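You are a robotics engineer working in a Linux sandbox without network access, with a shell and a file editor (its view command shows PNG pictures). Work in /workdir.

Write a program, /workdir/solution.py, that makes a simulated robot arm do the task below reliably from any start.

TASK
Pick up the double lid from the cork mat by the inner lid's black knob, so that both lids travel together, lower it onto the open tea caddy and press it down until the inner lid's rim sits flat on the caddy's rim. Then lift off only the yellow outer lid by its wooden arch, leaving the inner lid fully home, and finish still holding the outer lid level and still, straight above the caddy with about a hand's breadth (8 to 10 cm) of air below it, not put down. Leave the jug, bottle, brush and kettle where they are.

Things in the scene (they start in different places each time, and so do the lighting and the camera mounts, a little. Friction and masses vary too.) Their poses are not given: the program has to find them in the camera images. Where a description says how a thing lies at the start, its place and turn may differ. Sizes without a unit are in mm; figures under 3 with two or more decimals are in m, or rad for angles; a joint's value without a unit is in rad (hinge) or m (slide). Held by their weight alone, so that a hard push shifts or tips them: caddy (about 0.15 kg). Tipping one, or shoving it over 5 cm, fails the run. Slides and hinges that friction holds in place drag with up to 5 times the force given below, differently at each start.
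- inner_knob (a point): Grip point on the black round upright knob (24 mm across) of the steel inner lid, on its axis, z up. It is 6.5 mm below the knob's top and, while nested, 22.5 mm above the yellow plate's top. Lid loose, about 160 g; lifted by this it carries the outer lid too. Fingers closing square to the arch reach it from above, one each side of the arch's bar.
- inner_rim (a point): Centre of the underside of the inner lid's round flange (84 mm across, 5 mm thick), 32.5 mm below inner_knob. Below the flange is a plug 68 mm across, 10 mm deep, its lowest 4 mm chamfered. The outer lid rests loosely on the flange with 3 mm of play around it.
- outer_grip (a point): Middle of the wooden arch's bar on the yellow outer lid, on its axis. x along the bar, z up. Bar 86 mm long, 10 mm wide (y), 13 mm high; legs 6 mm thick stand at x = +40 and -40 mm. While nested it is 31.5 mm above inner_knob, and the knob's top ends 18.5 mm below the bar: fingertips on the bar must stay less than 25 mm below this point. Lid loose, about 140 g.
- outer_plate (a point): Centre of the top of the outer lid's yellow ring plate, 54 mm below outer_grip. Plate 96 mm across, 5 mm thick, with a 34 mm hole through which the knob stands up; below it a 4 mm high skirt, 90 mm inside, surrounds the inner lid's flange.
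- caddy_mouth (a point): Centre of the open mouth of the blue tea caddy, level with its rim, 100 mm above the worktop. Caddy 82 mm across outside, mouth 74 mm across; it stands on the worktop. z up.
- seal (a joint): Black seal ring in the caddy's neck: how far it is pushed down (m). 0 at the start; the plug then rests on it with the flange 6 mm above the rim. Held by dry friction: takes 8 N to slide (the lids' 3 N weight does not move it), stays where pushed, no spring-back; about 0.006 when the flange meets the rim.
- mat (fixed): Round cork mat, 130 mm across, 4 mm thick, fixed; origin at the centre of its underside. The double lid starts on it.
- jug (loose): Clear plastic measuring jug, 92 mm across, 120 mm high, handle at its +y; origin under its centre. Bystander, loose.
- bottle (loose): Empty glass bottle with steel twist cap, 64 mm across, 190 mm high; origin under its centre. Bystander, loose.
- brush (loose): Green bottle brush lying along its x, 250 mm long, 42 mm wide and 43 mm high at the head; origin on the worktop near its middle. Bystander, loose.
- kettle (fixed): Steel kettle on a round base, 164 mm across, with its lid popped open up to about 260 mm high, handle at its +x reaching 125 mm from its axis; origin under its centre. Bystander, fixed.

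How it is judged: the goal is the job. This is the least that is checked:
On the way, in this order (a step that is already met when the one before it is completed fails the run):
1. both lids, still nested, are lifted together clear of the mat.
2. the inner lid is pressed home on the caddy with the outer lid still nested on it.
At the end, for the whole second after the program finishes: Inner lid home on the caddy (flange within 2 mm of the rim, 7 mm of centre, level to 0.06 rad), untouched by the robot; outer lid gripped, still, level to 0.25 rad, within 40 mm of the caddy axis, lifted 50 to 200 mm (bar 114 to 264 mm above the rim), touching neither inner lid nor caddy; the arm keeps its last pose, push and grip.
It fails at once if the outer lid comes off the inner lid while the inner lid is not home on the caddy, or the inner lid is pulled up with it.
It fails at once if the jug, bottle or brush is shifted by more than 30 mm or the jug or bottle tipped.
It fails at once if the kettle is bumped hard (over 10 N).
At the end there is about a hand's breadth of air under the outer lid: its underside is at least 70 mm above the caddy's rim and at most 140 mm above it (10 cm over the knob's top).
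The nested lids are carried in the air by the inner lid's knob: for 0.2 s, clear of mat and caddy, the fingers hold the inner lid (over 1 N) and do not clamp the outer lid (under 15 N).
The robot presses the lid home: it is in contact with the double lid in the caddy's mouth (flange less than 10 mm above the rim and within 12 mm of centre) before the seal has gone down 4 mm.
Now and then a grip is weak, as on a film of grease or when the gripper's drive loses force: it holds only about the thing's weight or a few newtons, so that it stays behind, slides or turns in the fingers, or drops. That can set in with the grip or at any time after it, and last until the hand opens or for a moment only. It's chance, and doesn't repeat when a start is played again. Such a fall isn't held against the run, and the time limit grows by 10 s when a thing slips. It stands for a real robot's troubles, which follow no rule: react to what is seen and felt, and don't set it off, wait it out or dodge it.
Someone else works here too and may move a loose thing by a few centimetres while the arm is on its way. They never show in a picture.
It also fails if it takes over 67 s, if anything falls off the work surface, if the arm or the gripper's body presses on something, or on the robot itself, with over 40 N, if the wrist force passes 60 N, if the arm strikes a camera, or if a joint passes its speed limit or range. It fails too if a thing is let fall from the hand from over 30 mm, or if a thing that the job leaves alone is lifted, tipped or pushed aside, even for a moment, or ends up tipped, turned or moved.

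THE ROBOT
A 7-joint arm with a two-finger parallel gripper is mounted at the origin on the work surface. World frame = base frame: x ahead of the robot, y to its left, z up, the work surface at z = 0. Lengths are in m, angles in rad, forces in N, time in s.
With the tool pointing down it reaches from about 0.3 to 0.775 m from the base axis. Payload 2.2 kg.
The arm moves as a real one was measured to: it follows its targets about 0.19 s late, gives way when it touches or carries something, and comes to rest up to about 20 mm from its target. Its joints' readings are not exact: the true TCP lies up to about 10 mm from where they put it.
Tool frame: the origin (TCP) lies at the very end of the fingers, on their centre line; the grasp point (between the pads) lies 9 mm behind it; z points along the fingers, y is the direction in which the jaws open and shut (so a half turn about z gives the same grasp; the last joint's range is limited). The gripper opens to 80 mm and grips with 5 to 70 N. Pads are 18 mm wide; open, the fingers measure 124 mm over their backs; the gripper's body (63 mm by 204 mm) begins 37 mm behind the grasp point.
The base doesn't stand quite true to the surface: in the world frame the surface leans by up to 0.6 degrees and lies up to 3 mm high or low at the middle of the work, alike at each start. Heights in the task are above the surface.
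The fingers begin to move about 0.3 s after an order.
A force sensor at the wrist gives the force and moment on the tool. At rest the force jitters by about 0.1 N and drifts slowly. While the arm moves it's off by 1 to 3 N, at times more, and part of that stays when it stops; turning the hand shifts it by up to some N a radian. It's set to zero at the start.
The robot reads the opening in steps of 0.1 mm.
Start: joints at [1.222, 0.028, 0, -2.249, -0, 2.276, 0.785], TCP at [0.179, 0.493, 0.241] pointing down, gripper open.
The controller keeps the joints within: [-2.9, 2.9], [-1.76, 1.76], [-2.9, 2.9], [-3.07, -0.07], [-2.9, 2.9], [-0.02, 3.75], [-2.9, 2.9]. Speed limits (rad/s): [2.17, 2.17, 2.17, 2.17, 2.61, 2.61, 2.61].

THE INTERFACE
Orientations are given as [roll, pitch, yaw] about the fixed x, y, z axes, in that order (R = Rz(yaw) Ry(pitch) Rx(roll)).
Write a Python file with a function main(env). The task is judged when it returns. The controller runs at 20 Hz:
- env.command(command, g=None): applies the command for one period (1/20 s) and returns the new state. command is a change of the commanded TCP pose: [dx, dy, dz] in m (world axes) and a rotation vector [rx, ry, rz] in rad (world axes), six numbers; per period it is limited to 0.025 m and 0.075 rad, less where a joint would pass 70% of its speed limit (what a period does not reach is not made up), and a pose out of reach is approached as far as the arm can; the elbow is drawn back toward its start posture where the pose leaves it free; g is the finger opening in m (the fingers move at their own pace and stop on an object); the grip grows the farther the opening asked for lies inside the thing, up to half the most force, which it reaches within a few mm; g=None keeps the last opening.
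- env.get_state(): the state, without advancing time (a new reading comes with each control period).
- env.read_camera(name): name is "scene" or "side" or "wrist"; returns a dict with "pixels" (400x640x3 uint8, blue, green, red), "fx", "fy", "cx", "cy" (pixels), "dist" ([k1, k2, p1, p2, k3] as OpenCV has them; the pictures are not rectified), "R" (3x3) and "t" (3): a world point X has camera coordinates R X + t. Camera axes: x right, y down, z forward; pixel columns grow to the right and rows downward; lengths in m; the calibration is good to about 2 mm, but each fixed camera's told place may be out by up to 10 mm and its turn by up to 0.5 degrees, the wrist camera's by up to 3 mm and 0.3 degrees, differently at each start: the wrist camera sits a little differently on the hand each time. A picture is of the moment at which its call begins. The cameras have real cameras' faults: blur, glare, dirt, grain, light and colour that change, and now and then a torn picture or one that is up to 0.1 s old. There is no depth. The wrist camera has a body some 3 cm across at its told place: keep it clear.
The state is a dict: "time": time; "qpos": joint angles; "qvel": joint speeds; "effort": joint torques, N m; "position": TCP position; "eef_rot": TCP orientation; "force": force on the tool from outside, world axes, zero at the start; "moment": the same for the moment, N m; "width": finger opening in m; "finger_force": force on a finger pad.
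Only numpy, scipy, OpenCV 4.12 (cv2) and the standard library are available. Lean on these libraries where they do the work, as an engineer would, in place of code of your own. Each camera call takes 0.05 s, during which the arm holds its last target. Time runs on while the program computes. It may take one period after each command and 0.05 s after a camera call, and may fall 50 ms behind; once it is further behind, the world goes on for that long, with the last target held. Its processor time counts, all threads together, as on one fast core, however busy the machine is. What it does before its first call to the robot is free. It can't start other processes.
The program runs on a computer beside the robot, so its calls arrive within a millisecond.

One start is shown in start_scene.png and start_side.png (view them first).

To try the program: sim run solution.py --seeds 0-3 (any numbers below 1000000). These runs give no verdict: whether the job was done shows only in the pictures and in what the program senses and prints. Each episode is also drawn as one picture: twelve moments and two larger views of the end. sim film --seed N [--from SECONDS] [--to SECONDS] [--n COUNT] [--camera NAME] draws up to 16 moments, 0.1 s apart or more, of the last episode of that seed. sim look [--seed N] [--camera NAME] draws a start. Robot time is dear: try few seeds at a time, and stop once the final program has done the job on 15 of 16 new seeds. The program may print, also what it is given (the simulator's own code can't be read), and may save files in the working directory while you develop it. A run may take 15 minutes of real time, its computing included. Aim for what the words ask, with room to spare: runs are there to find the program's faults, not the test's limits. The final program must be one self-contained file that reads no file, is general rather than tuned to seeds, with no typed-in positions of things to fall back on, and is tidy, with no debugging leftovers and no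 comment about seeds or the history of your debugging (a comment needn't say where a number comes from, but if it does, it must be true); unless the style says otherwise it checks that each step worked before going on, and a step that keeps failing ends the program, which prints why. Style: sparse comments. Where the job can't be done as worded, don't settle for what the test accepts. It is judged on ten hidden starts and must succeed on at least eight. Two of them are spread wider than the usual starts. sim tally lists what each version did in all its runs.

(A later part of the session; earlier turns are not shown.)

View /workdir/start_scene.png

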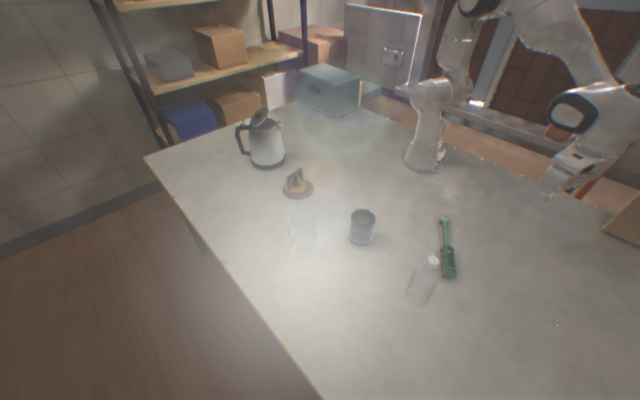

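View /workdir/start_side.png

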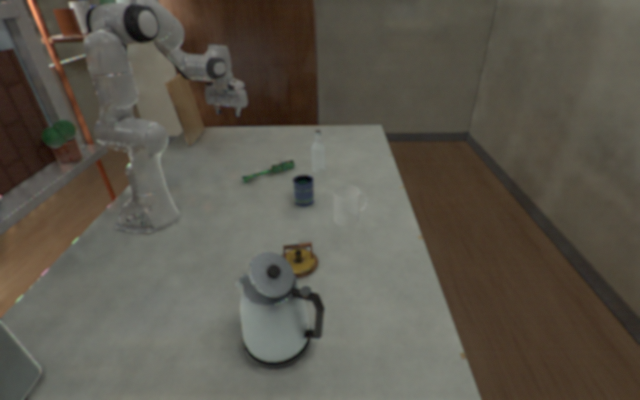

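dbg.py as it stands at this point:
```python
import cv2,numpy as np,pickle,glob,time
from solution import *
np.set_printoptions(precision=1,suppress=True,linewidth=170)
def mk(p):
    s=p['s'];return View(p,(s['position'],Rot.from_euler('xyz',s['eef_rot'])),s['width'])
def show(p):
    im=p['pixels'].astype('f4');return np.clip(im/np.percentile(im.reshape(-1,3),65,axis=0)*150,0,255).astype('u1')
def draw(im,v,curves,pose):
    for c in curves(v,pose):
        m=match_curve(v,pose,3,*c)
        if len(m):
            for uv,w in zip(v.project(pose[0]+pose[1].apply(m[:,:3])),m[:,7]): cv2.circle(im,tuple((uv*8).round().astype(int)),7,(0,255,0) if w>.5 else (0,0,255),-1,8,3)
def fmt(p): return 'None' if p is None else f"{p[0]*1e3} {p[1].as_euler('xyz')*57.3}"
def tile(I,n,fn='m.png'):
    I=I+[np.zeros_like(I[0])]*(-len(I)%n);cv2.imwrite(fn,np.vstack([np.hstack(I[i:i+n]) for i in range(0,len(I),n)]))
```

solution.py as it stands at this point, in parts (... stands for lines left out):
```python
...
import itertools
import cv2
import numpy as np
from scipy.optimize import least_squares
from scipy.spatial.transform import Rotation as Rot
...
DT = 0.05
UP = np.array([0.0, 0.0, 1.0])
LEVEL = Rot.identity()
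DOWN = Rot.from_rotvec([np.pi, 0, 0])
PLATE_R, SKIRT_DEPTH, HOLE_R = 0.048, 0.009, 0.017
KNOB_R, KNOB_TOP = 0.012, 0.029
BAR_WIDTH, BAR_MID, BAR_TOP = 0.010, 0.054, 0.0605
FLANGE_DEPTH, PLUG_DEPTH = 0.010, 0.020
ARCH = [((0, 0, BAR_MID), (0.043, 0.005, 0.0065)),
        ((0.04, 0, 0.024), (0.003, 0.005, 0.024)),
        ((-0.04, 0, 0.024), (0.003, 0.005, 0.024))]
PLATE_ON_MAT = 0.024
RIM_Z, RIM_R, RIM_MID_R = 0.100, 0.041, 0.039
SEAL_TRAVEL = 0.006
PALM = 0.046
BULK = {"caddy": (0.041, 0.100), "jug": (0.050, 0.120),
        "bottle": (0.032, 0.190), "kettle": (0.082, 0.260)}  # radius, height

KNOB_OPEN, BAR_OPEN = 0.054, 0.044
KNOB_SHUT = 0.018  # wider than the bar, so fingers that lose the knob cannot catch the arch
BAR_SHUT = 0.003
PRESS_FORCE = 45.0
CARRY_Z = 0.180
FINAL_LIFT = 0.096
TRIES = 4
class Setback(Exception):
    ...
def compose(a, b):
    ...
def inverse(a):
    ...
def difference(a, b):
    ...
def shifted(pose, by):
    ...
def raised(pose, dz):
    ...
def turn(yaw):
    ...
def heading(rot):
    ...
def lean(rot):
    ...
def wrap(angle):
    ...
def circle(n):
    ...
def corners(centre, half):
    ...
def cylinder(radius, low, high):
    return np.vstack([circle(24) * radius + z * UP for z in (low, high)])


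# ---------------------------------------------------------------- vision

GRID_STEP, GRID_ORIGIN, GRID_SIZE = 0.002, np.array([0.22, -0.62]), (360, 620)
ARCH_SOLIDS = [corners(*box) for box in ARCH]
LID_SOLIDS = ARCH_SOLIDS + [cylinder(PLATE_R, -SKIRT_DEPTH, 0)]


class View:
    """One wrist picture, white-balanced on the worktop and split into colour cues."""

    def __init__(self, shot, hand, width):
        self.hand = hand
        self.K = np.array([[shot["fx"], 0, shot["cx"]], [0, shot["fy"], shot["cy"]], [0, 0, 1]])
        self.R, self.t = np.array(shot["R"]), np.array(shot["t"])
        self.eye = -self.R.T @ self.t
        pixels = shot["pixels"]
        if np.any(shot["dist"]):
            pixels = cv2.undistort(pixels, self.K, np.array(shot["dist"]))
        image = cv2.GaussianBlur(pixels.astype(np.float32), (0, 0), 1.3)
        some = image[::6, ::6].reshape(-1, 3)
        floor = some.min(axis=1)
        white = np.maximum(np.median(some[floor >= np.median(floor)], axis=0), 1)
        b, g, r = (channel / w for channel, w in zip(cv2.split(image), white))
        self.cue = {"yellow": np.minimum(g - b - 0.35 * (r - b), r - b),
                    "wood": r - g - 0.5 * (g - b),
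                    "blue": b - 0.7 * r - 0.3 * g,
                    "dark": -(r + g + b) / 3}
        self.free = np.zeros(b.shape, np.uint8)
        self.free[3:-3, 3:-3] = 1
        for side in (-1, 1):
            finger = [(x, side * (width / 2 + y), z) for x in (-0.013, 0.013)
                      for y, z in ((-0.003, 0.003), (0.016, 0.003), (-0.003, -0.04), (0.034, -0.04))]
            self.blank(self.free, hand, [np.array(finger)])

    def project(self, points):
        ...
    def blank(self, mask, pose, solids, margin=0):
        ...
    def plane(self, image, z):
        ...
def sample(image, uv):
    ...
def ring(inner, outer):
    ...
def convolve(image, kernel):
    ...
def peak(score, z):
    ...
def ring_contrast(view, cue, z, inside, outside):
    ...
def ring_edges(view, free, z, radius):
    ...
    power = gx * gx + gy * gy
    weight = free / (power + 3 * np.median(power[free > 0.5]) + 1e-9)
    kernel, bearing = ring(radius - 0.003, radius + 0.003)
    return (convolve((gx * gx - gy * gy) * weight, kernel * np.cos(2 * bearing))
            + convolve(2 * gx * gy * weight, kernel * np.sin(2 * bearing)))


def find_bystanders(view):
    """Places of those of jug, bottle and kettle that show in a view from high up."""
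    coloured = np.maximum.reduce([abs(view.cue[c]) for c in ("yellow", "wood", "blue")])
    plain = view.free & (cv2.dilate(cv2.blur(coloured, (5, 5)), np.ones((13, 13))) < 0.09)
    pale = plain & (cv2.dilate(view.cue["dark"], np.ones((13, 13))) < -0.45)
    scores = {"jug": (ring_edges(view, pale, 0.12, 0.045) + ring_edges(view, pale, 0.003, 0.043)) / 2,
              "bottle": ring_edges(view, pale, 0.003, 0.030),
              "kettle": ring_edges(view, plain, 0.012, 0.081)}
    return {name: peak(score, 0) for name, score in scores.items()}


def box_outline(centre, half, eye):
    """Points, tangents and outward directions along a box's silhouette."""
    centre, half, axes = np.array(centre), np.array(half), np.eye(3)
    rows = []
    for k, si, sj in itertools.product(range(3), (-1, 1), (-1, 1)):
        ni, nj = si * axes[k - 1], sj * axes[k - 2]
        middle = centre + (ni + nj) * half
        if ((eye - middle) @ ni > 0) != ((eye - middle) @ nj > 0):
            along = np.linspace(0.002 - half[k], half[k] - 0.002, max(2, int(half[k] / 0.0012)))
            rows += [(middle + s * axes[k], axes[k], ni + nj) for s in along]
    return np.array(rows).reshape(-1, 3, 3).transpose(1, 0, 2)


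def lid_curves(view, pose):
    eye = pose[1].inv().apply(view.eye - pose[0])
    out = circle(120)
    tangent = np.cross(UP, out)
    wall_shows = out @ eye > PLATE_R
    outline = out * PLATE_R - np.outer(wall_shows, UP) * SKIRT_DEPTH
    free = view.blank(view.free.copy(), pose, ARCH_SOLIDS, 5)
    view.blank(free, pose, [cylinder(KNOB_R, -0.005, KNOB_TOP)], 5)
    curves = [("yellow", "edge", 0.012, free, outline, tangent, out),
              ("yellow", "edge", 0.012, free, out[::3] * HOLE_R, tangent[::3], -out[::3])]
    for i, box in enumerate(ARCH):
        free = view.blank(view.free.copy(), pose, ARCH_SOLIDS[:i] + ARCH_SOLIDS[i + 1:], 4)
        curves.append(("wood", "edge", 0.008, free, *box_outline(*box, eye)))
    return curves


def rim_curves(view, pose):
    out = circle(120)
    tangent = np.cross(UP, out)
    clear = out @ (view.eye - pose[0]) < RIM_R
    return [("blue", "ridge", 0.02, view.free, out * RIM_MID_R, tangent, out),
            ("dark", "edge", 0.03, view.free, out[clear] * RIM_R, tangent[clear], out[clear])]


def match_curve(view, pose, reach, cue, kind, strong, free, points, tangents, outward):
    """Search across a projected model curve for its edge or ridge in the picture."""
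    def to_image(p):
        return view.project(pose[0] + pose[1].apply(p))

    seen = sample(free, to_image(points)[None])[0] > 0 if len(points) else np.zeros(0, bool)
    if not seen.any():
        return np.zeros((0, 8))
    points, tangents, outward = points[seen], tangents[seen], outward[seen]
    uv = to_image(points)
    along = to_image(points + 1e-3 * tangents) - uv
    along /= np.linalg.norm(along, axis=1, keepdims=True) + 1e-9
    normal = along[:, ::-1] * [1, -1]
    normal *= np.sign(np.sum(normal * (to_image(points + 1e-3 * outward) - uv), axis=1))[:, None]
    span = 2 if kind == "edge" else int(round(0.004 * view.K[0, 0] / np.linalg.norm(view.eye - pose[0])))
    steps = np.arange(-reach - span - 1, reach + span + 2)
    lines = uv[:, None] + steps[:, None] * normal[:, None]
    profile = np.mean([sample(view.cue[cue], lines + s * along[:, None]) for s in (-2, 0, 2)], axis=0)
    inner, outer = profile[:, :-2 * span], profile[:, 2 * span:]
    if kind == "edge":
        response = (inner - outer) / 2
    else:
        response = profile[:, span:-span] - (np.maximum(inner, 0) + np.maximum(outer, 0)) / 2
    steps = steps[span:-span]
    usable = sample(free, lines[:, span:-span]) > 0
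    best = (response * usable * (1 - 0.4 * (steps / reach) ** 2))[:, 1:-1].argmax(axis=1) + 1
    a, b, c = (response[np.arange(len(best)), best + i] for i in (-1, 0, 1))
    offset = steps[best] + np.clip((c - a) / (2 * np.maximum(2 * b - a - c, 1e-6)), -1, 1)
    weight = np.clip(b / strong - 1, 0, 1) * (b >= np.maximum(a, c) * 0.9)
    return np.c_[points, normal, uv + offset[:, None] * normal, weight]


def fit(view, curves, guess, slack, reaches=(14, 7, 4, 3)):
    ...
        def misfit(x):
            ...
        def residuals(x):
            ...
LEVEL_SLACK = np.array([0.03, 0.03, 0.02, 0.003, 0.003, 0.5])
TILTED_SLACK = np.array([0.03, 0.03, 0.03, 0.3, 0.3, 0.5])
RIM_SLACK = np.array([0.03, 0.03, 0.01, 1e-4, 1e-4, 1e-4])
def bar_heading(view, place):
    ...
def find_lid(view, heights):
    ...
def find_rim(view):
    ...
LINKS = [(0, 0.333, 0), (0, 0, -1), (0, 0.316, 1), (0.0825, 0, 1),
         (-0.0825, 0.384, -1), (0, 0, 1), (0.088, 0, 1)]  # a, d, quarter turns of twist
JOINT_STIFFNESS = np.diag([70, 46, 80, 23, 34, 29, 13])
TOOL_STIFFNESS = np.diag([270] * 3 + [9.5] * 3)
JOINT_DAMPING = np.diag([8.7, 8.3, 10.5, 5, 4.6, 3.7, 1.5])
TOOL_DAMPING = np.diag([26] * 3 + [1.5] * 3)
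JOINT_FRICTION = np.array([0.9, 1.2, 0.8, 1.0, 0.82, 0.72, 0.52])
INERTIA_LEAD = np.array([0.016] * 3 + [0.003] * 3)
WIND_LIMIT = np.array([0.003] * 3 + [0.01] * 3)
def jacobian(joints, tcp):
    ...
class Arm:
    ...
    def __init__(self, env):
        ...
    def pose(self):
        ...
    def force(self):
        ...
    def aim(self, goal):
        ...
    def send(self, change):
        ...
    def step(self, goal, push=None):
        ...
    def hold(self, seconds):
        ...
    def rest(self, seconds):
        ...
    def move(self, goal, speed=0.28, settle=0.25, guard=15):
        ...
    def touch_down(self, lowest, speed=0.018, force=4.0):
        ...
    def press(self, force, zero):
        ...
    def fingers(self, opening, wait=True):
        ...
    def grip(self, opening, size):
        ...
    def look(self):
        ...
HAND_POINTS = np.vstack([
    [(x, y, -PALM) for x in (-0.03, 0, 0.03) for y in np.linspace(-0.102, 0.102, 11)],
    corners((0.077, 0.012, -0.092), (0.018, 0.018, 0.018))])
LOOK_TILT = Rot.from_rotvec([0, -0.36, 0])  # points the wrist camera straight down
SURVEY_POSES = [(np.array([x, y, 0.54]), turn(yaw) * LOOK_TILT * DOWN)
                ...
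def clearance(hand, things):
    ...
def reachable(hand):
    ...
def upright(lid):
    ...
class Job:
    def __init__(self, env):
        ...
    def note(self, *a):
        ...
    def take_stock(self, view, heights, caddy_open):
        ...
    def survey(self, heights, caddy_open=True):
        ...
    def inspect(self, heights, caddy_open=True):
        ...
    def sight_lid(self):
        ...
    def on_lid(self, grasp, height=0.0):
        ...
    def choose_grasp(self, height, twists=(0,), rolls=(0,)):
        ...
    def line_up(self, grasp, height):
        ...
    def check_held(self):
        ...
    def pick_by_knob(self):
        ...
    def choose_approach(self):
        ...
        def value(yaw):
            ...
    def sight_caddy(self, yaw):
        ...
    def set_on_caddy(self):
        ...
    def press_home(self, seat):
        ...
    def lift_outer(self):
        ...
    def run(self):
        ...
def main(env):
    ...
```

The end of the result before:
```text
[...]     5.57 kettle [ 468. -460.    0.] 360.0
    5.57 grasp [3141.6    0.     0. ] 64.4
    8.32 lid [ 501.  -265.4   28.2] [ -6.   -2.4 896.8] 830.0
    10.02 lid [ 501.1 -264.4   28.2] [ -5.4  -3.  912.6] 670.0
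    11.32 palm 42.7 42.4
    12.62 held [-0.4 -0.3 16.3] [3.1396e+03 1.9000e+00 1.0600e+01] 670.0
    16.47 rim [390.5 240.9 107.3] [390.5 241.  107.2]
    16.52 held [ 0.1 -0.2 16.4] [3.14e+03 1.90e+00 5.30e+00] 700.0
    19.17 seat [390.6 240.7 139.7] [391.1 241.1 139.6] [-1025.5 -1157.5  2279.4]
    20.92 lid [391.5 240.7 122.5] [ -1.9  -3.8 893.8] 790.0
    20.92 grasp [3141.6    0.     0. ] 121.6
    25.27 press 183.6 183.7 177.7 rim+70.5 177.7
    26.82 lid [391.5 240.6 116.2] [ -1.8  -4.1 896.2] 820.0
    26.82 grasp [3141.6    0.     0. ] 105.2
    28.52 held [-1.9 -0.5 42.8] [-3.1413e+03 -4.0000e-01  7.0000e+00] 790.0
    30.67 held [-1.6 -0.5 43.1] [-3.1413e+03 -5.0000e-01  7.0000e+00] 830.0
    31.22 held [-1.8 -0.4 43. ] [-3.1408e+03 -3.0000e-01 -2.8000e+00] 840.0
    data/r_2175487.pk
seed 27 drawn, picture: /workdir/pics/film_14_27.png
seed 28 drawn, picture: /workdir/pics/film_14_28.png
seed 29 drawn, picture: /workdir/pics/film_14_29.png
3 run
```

```bash
cd /workdir; cat > t2.py <<'E'
from dbg import *
I=[];S=[]
for f in sorted(glob.glob('data/r_*')):
  log,pics=pickle.load(open(f,'rb'));print(f)
  S.append(show(pics[0]))
  for i in (6,7,-1):
    v=mk(pics[i]);g=compose(v.hand,(np.array([0,0,.017 if i>0 else .043]),DOWN))
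    L,q=fit(v,lid_curves,g,TILTED_SLACK,(20,10,5,3));print(i,fmt(compose(inverse(v.hand),L)),round(q,2))
    if '4302' in f or '5513' in f:
        im=show(pics[i]);draw(im,v,lid_curves,L);I.append(im)
tile(I,3);tile(S,3,'m2.png')
E
OMP_NUM_THREADS=1 python3 t2.py
```

View /workdir/m.png

View /workdir/m2.png

```text
data/r_2172418.pk
6 [-0.8  0.3 16.9] [-179.3    0.9   -0.4] 0.59
7 [-0.6  0.1 16.6] [-179.9   -1.6    1.1] 0.56
-1 [-2.6  0.1 42.9] [-179.6    0.4   -0.6] 0.85
data/r_2174302.pk
6 [-0.7 -3.3 18.3] [-172.5    1.5    0.6] 0.9
7 [-0.9 -3.  18.1] [-172.1    1.3   -0.4] 0.77
-1 [-1.5 -0.  42.1] [-179.8    0.6   -0.8] 0.88
data/r_2174310.pk
6 [ 0.4  0.2 15. ] [-179.7    1.5   -1.3] 0.91
7 [ 0.4 -0.  15. ] [179.9  -0.    0.7] 0.77
-1 [-2.  -0.2 44.8] [-179.9    0.6   -0.4] 0.97
data/r_2174324.pk
6 [-0.4 -3.3 19.2] [-178.8    0.9   -1. ] 0.95
7 [-0.3 -3.4 18.9] [-178.7    0.9   -0.9] 0.88
-1 [-1.8 -2.7 42.2] [-179.7    1.    -0.9] 1.0
data/r_2175441.pk
6 [-0.6 -1.9 18.8] [-179.7    1.8   -0.5] 0.64
7 [-0.  -1.8 19. ] [179.9   2.5  -0.2] 0.79
-1 [-2.6 -1.7 43.5] [-179.7    1.4   -0.7] 0.84
data/r_2175487.pk
6 [-0.3 -0.3 16.3] [179.8   1.9   0.5] 0.69
7 [ 0.3 -0.2 16.3] [179.9   0.2   1. ] 0.68
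-1 [-1.9 -0.2 42.9] [-179.3    1.    -1.1] 0.81
data/r_2175513.pk
6 [-0.1  1.3 18.5] [179.7  -0.2   0.8] 0.61
7 [ 0.3  1.3 18.4] [179.3  -1.2   1.5] 0.49
-1 [-0.8  1.4 41.9] [179.6   0.6   0.1] 0.73
```

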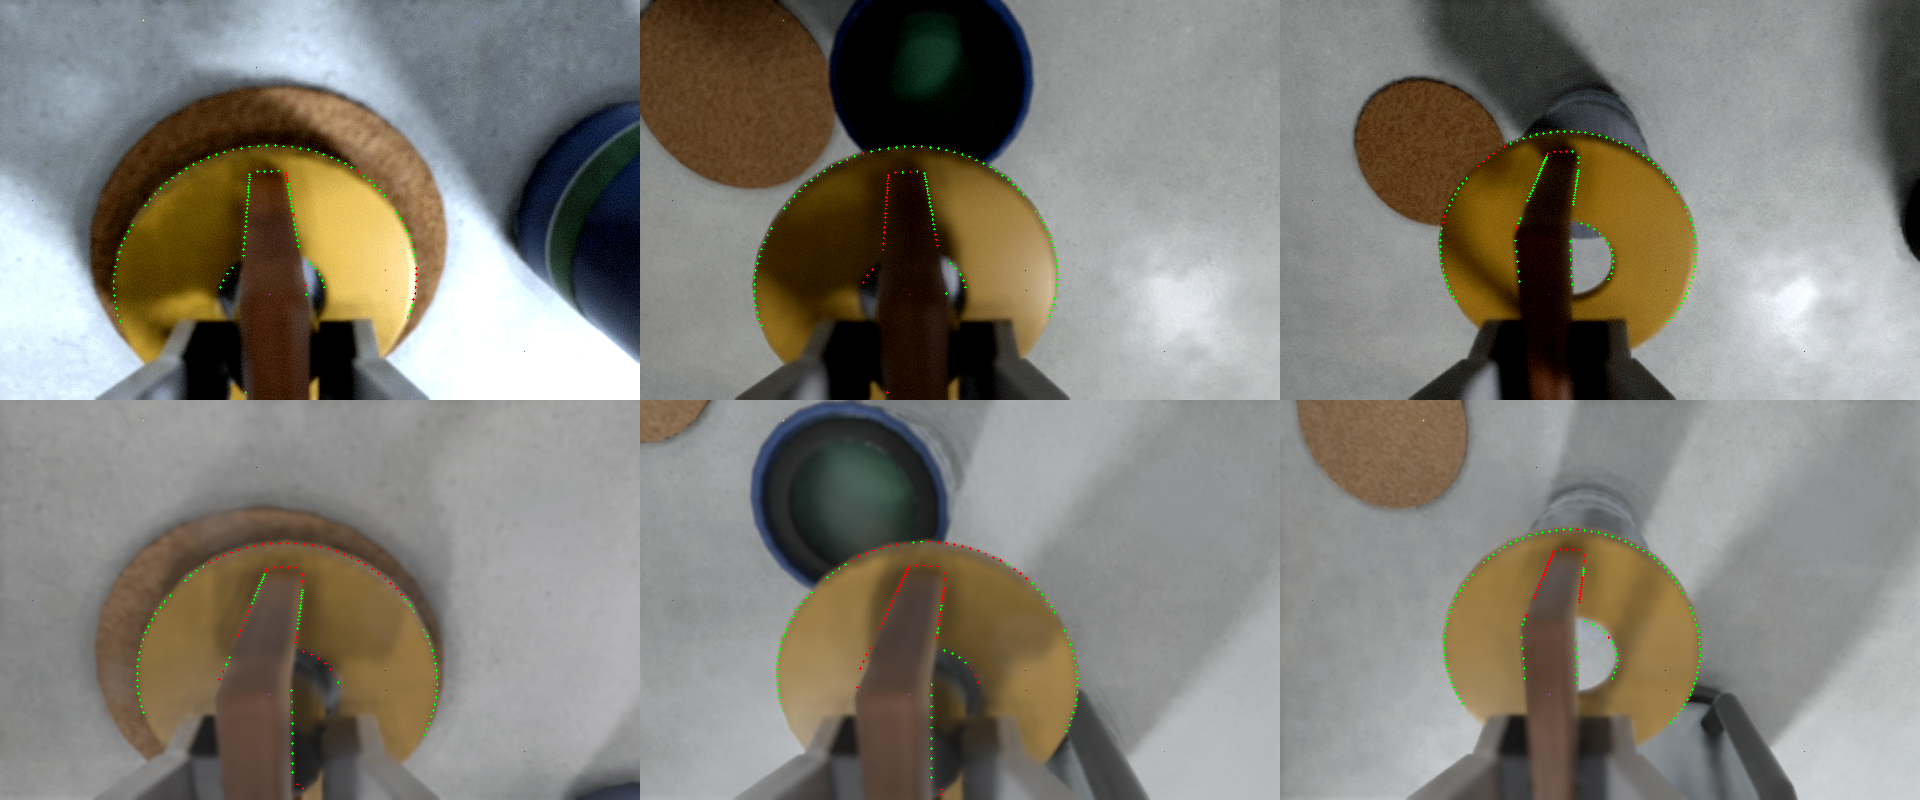

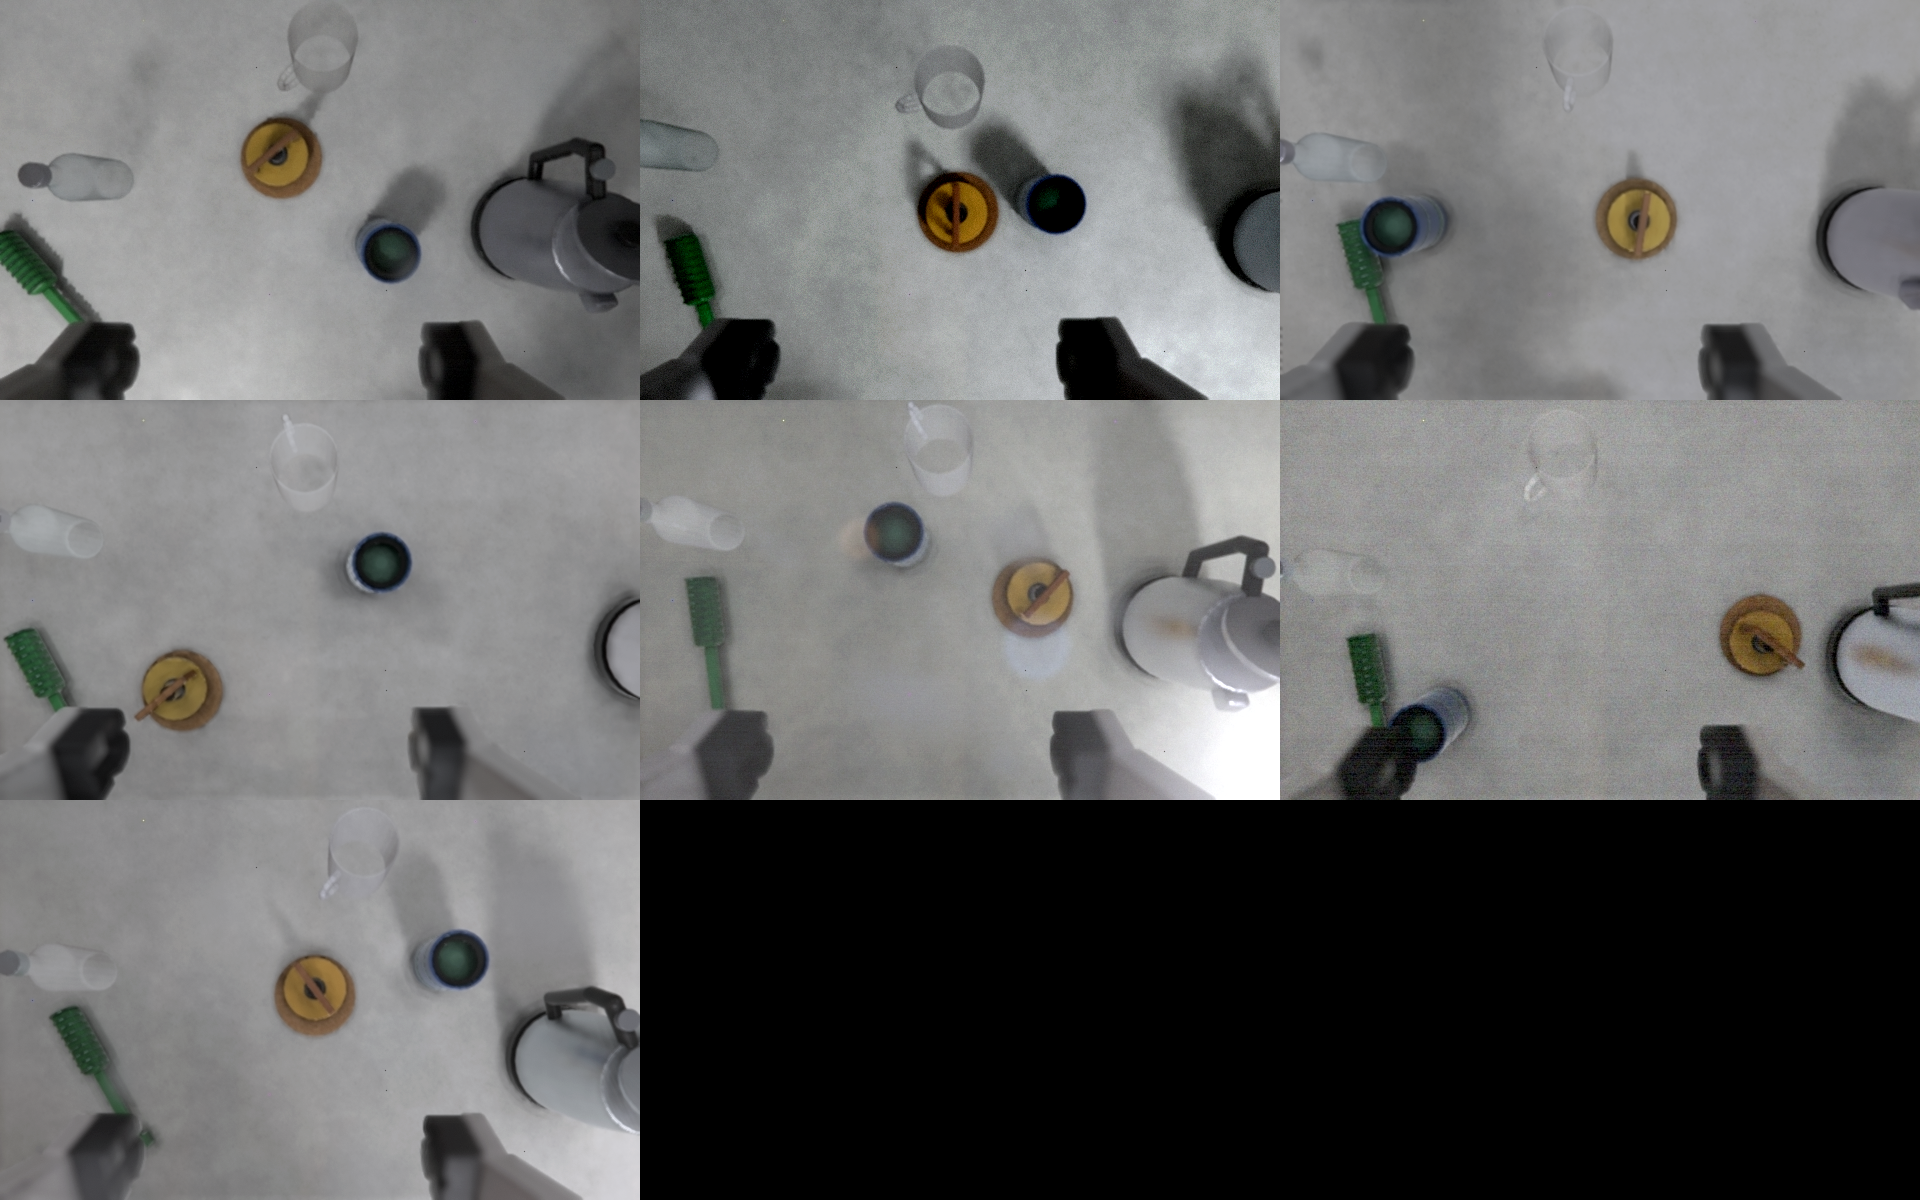

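```bash
cd /workdir; python3 - <<'E'
s=open('solution.py').read()
a=s.index('def find_bystanders');b=s.index('def box_outline')
s=s[:a]+'''def find_handle(view, free, place, reach, heights):
    """Where beside a vessel the picture is busiest at the reach of its handle."""
    dark = view.cue["dark"]
    busy = abs(dark - cv2.GaussianBlur(dark, (0, 0), 4))
    busy = cv2.GaussianBlur(np.minimum(busy, 0.1) * free, (0, 0), 2)
    spots = place + circle(48) * reach
    score = sample(busy, view.project(spots[:, None] + np.outer(np.linspace(*heights, 12), UP))).mean(axis=1)
    return spots[score.argmax()] if score.max() > 2.5 * np.median(busy) else None


def find_bystanders(view):
    """Name: (place, score) for the tall bystanders, and their handles, that show in a view."""
    coloured = np.maximum.reduce([abs(view.cue[c]) for c in ("yellow", "wood", "blue")])
    free = view.free & (cv2.dilate(cv2.blur(coloured, (5, 5)), np.ones((13, 13))) < 0.09)
    found = {}
    for name, (rings, least, handle) in BYSTANDERS.items():
        place, score = peak(np.mean([ring_edges(view, free, z, r) for z, r in rings], axis=0), 0)
        if score < least:
            continue
        found[name] = place, score
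        body = np.vstack([circle(24) * r + z * UP for z, r in rings])
        view.blank(free, (place, LEVEL), [body], 4)
        spot = handle and find_handle(view, free, place, *handle)
        if spot is not None:
            found[name + " handle"] = spot, score
        view.blank(free, (place, LEVEL), [cylinder(BULK[name][0], 0, BULK[name][1])], 8)
    return found


'''+s[b:]
s=s.replace('''"bottle": (0.032, 0.190), "kettle": (0.082, 0.260)}  # radius, height
''','''"bottle": (0.032, 0.190), "kettle": (0.082, 0.260),
        "jug handle": (0.016, 0.105), "kettle handle": (0.020, 0.210)}  # radius, height
''')
s=s.replace('''LID_SOLIDS = ARCH''','''BYSTANDERS = {  # circles (height, radius), least score, handle (reach, heights)
    "kettle": ([(0.012, 0.080), (0.030, 0.076)], 0.18, (0.113, (0.07, 0.17))),
    "jug": ([(0.003, 0.043), (0.120, 0.045)], 0.16, (0.074, (0.04, 0.09))),
    "bottle": ([(0.003, 0.030), (0.003, 0.031), (0.060, 0.031), (0.120, 0.031)], 0.17, None)}
LID_SOLIDS = ARCH''')
s=s.replace('''        self.free = np.zeros(''','''        self.noise = {name: 0.75 * np.median(abs(np.diff(cue[::6, ::6]))) for name, cue in self.cue.items()}
        self.free = np.zeros(''')
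s=s.replace('"edge", 0.012, ','"edge", ').replace('"edge", 0.008, ','"edge", ').replace('"ridge", 0.02, ','"ridge", ').replace('"edge", 0.03, ','"edge", ').replace('kind, strong, free','kind, free')
s=s.replace('''    span = 2 if kind == "edge" else int(round(0.004 * view.K[0, 0] / np.linalg.norm(view.eye - pose[0])))
''','''    scale = view.K[0, 0] / np.linalg.norm(view.eye - pose[0])
    span = max(2, round(scale * (0.0012 if kind == "edge" else 0.004)))
''')
s=s.replace("np.clip(b / strong - 1, 0, 1)","np.clip(b / max(0.005, 1.4 * view.noise[cue]) - 1, 0, 1)")
open('solution.py','w').write(s)
E
cat > t3.py <<'E'
from dbg import *
import sys
S=[]
for f in sorted(glob.glob('data/r_*'))[int(sys.argv[1]):][:12]:
  log,pics=pickle.load(open(f,'rb'));print(f)
  for i in (0,1):
    v=mk(pics[i]);im=show(pics[i]);B=find_bystanders(v);print('   ',{k:(b[0][:2]*1e3,round(b[1],2)) for k,b in B.items()})
    for k,b in B.items():
        for z in (0,BULK[k][1]): cv2.polylines(im,[v.project(b[0]+circle(30)*BULK[k][0]+z*UP).astype('i4')],True,(0,0,255) if 'hand' in k else (255,255,0))
    if i==0:S.append(im)
  if len(sys.argv)>2:
   print({k:round(float(x),4) for k,x in v.noise.items()})
   for i in (6,7,-1):
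    v=mk(pics[i]);g=compose(v.hand,(np.array([0,0,.017 if i>0 else .043]),DOWN))
    L,q=fit(v,lid_curves,g,TILTED_SLACK,(20,10,5,3));print(i,fmt(compose(inverse(v.hand),L)),round(q,2), 'absent',round(fit(mk(dict(pics[1],R=pics[i]['R'],t=pics[i]['t'],s=pics[i]['s'])),lid_curves,g,TILTED_SLACK,(20,10,5,3))[1],2))
tile(S,3,'m2.png')
E
OMP_NUM_THREADS=1 python3 t3.py 0 1
```

View /workdir/m2.png

```text
data/r_2172418.pk
    {'kettle': (array([ 522., -334.]), 0.48), 'kettle handle': (array([ 634. , -348.7]), 0.48), 'jug': (array([788., -20.]), 0.48), 'jug handle': (array([743. ,  38.7]), 0.48), 'bottle': (array([604., 316.]), 0.49)}
    {'kettle': (array([ 532., -330.]), 0.22), 'jug': (array([784., -14.]), 0.32), 'jug handle': (array([731.7,  38.3]), 0.32), 'bottle': (array([600., 322.]), 0.32)}
{'yellow': 0.0018, 'wood': 0.0025, 'blue': 0.0019, 'dark': 0.008}
6 [-1.   0.4 16.5] [-179.2    0.3   -0.5] 0.99 absent 0.13
7 [-0.8  0.2 16.6] [-179.7    0.6    0.3] 0.95 absent 0.14
-1 [-2.6  0.  42.9] [-179.8    0.4   -0.3] 0.99 absent 0.37
data/r_2174302.pk
    {'kettle': (array([ 506., -510.]), 0.34), 'kettle handle': (array([ 449.5, -412.1]), 0.34), 'jug': (array([730.,   0.]), 0.6), 'jug handle': (array([710.8,  71.5]), 0.6), 'bottle': (array([650., 404.]), 0.29)}
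    {'jug': (array([728.,   4.]), 0.28), 'jug handle': (array([708.8,  75.5]), 0.28)}
{'yellow': 0.002, 'wood': 0.0025, 'blue': 0.002, 'dark': 0.0095}
6 [-1.2 -3.8 19.6] [-171.9    1.4    0.4] 0.93 absent 0.0
7 [-1.2 -3.2 17.9] [-173.3    1.2    1.4] 0.88 absent 0.16
-1 [-1.6 -0.  42.2] [-179.8    0.8   -0.9] 0.96 absent 0.19
data/r_2174310.pk
    {'kettle': (array([ 510., -436.]), 0.5), 'kettle handle': (array([ 453.5, -338.1]), 0.5), 'jug': (array([782.,  12.]), 0.45), 'jug handle': (array([710.5,  31.2]), 0.45), 'bottle': (array([634., 360.]), 0.41)}
    {'kettle': (array([ 512., -432.]), 0.29)}
{'yellow': 0.0008, 'wood': 0.0008, 'blue': 0.001, 'dark': 0.007}
6 [ 0.3  0.3 14.5] [180.    1.1  -0.9] 0.94 absent 0.0
7 [ 0.2  0.  14.9] [179.9   0.    0.4] 0.81 absent 0.0
-1 [-2.1 -0.2 44.9] [-179.9    0.7   -0.5] 0.99 absent 0.0
data/r_2174324.pk
    {'kettle': (array([ 496., -526.]), 0.34), 'jug': (array([758.,   6.]), 0.47), 'jug handle': (array([826.4,  34.3]), 0.47), 'bottle': (array([670., 364.]), 0.41)}
    {}
{'yellow': 0.0009, 'wood': 0.001, 'blue': 0.0011, 'dark': 0.0076}
6 [-0.6 -3.3 19.2] [-178.8    0.7   -1. ] 0.97 absent 0.28
7 [-0.5 -3.4 19.1] [-178.7    0.7   -0.8] 0.96 absent 0.28
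-1 [-2.  -2.7 42.3] [-179.7    0.9   -0.8] 1.0 absent 0.2
data/r_2175441.pk
    {'kettle': (array([ 530., -348.]), 0.47), 'kettle handle': (array([ 642. , -362.7]), 0.47), 'jug': (array([782.,  14.]), 0.41), 'jug handle': (array([846.1,  51. ]), 0.41), 'bottle': (array([682., 362.]), 0.39)}
    {'kettle': (array([ 526., -342.]), 0.42), 'kettle handle': (array([ 630.4, -385.2]), 0.42), 'jug': (array([778.,  16.]), 0.2), 'jug handle': (array([706.5,  35.2]), 0.2)}
{'yellow': 0.0031, 'wood': 0.004, 'blue': 0.0036, 'dark': 0.0094}
6 [-0.7 -2.  19.2] [179.9   1.7  -0.2] 0.97 absent 0.19
7 [-0.2 -1.7 18.9] [180.    2.1  -0.4] 0.96 absent 0.18
-1 [-2.6 -1.6 43.5] [-179.7    1.3   -0.6] 0.95 absent 0.16
data/r_2175487.pk
    {'kettle': (array([ 474., -454.]), 0.34), 'kettle handle': (array([ 571.9, -397.5]), 0.34), 'jug': (array([782.,  32.]), 0.22), 'jug handle': (array([737. ,  90.7]), 0.22), 'bottle': (array([614., 362.]), 0.24)}
    {'kettle': (array([ 470., -454.]), 0.33), 'kettle handle': (array([ 574.4, -410.8]), 0.33), 'bottle': (array([ 588., -476.]), 0.19)}
{'yellow': 0.0078, 'wood': 0.0109, 'blue': 0.0087, 'dark': 0.011}
6 [-0.5 -0.5 16.5] [178.9   1.6   0.7] 0.81 absent 0.12
7 [-0.2 -0.6 16.2] [179.6   0.2   1.4] 0.74 absent 0.14
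-1 [-2.1 -0.2 43. ] [-179.5    0.9   -1. ] 0.84 absent 0.08
data/r_2175513.pk
    {'kettle': (array([ 480., -394.]), 0.47), 'kettle handle': (array([ 589.1, -364.8]), 0.47), 'jug': (array([784., -76.]), 0.34), 'jug handle': (array([731.7, -23.7]), 0.34), 'bottle': (array([618., 342.]), 0.41)}
    {'kettle': (array([ 478., -388.]), 0.23)}
{'yellow': 0.0009, 'wood': 0.0012, 'blue': 0.0012, 'dark': 0.008}
6 [-0.4  1.3 18.3] [179.7  -0.1   0.8] 0.95 absent 0.23
7 [-0.4  1.2 18.2] [179.4   0.2   1.3] 0.9 absent 0.23
-1 [-0.7  1.4 41.9] [179.6  -0.9  -0.3] 0.96 absent 0.2
```

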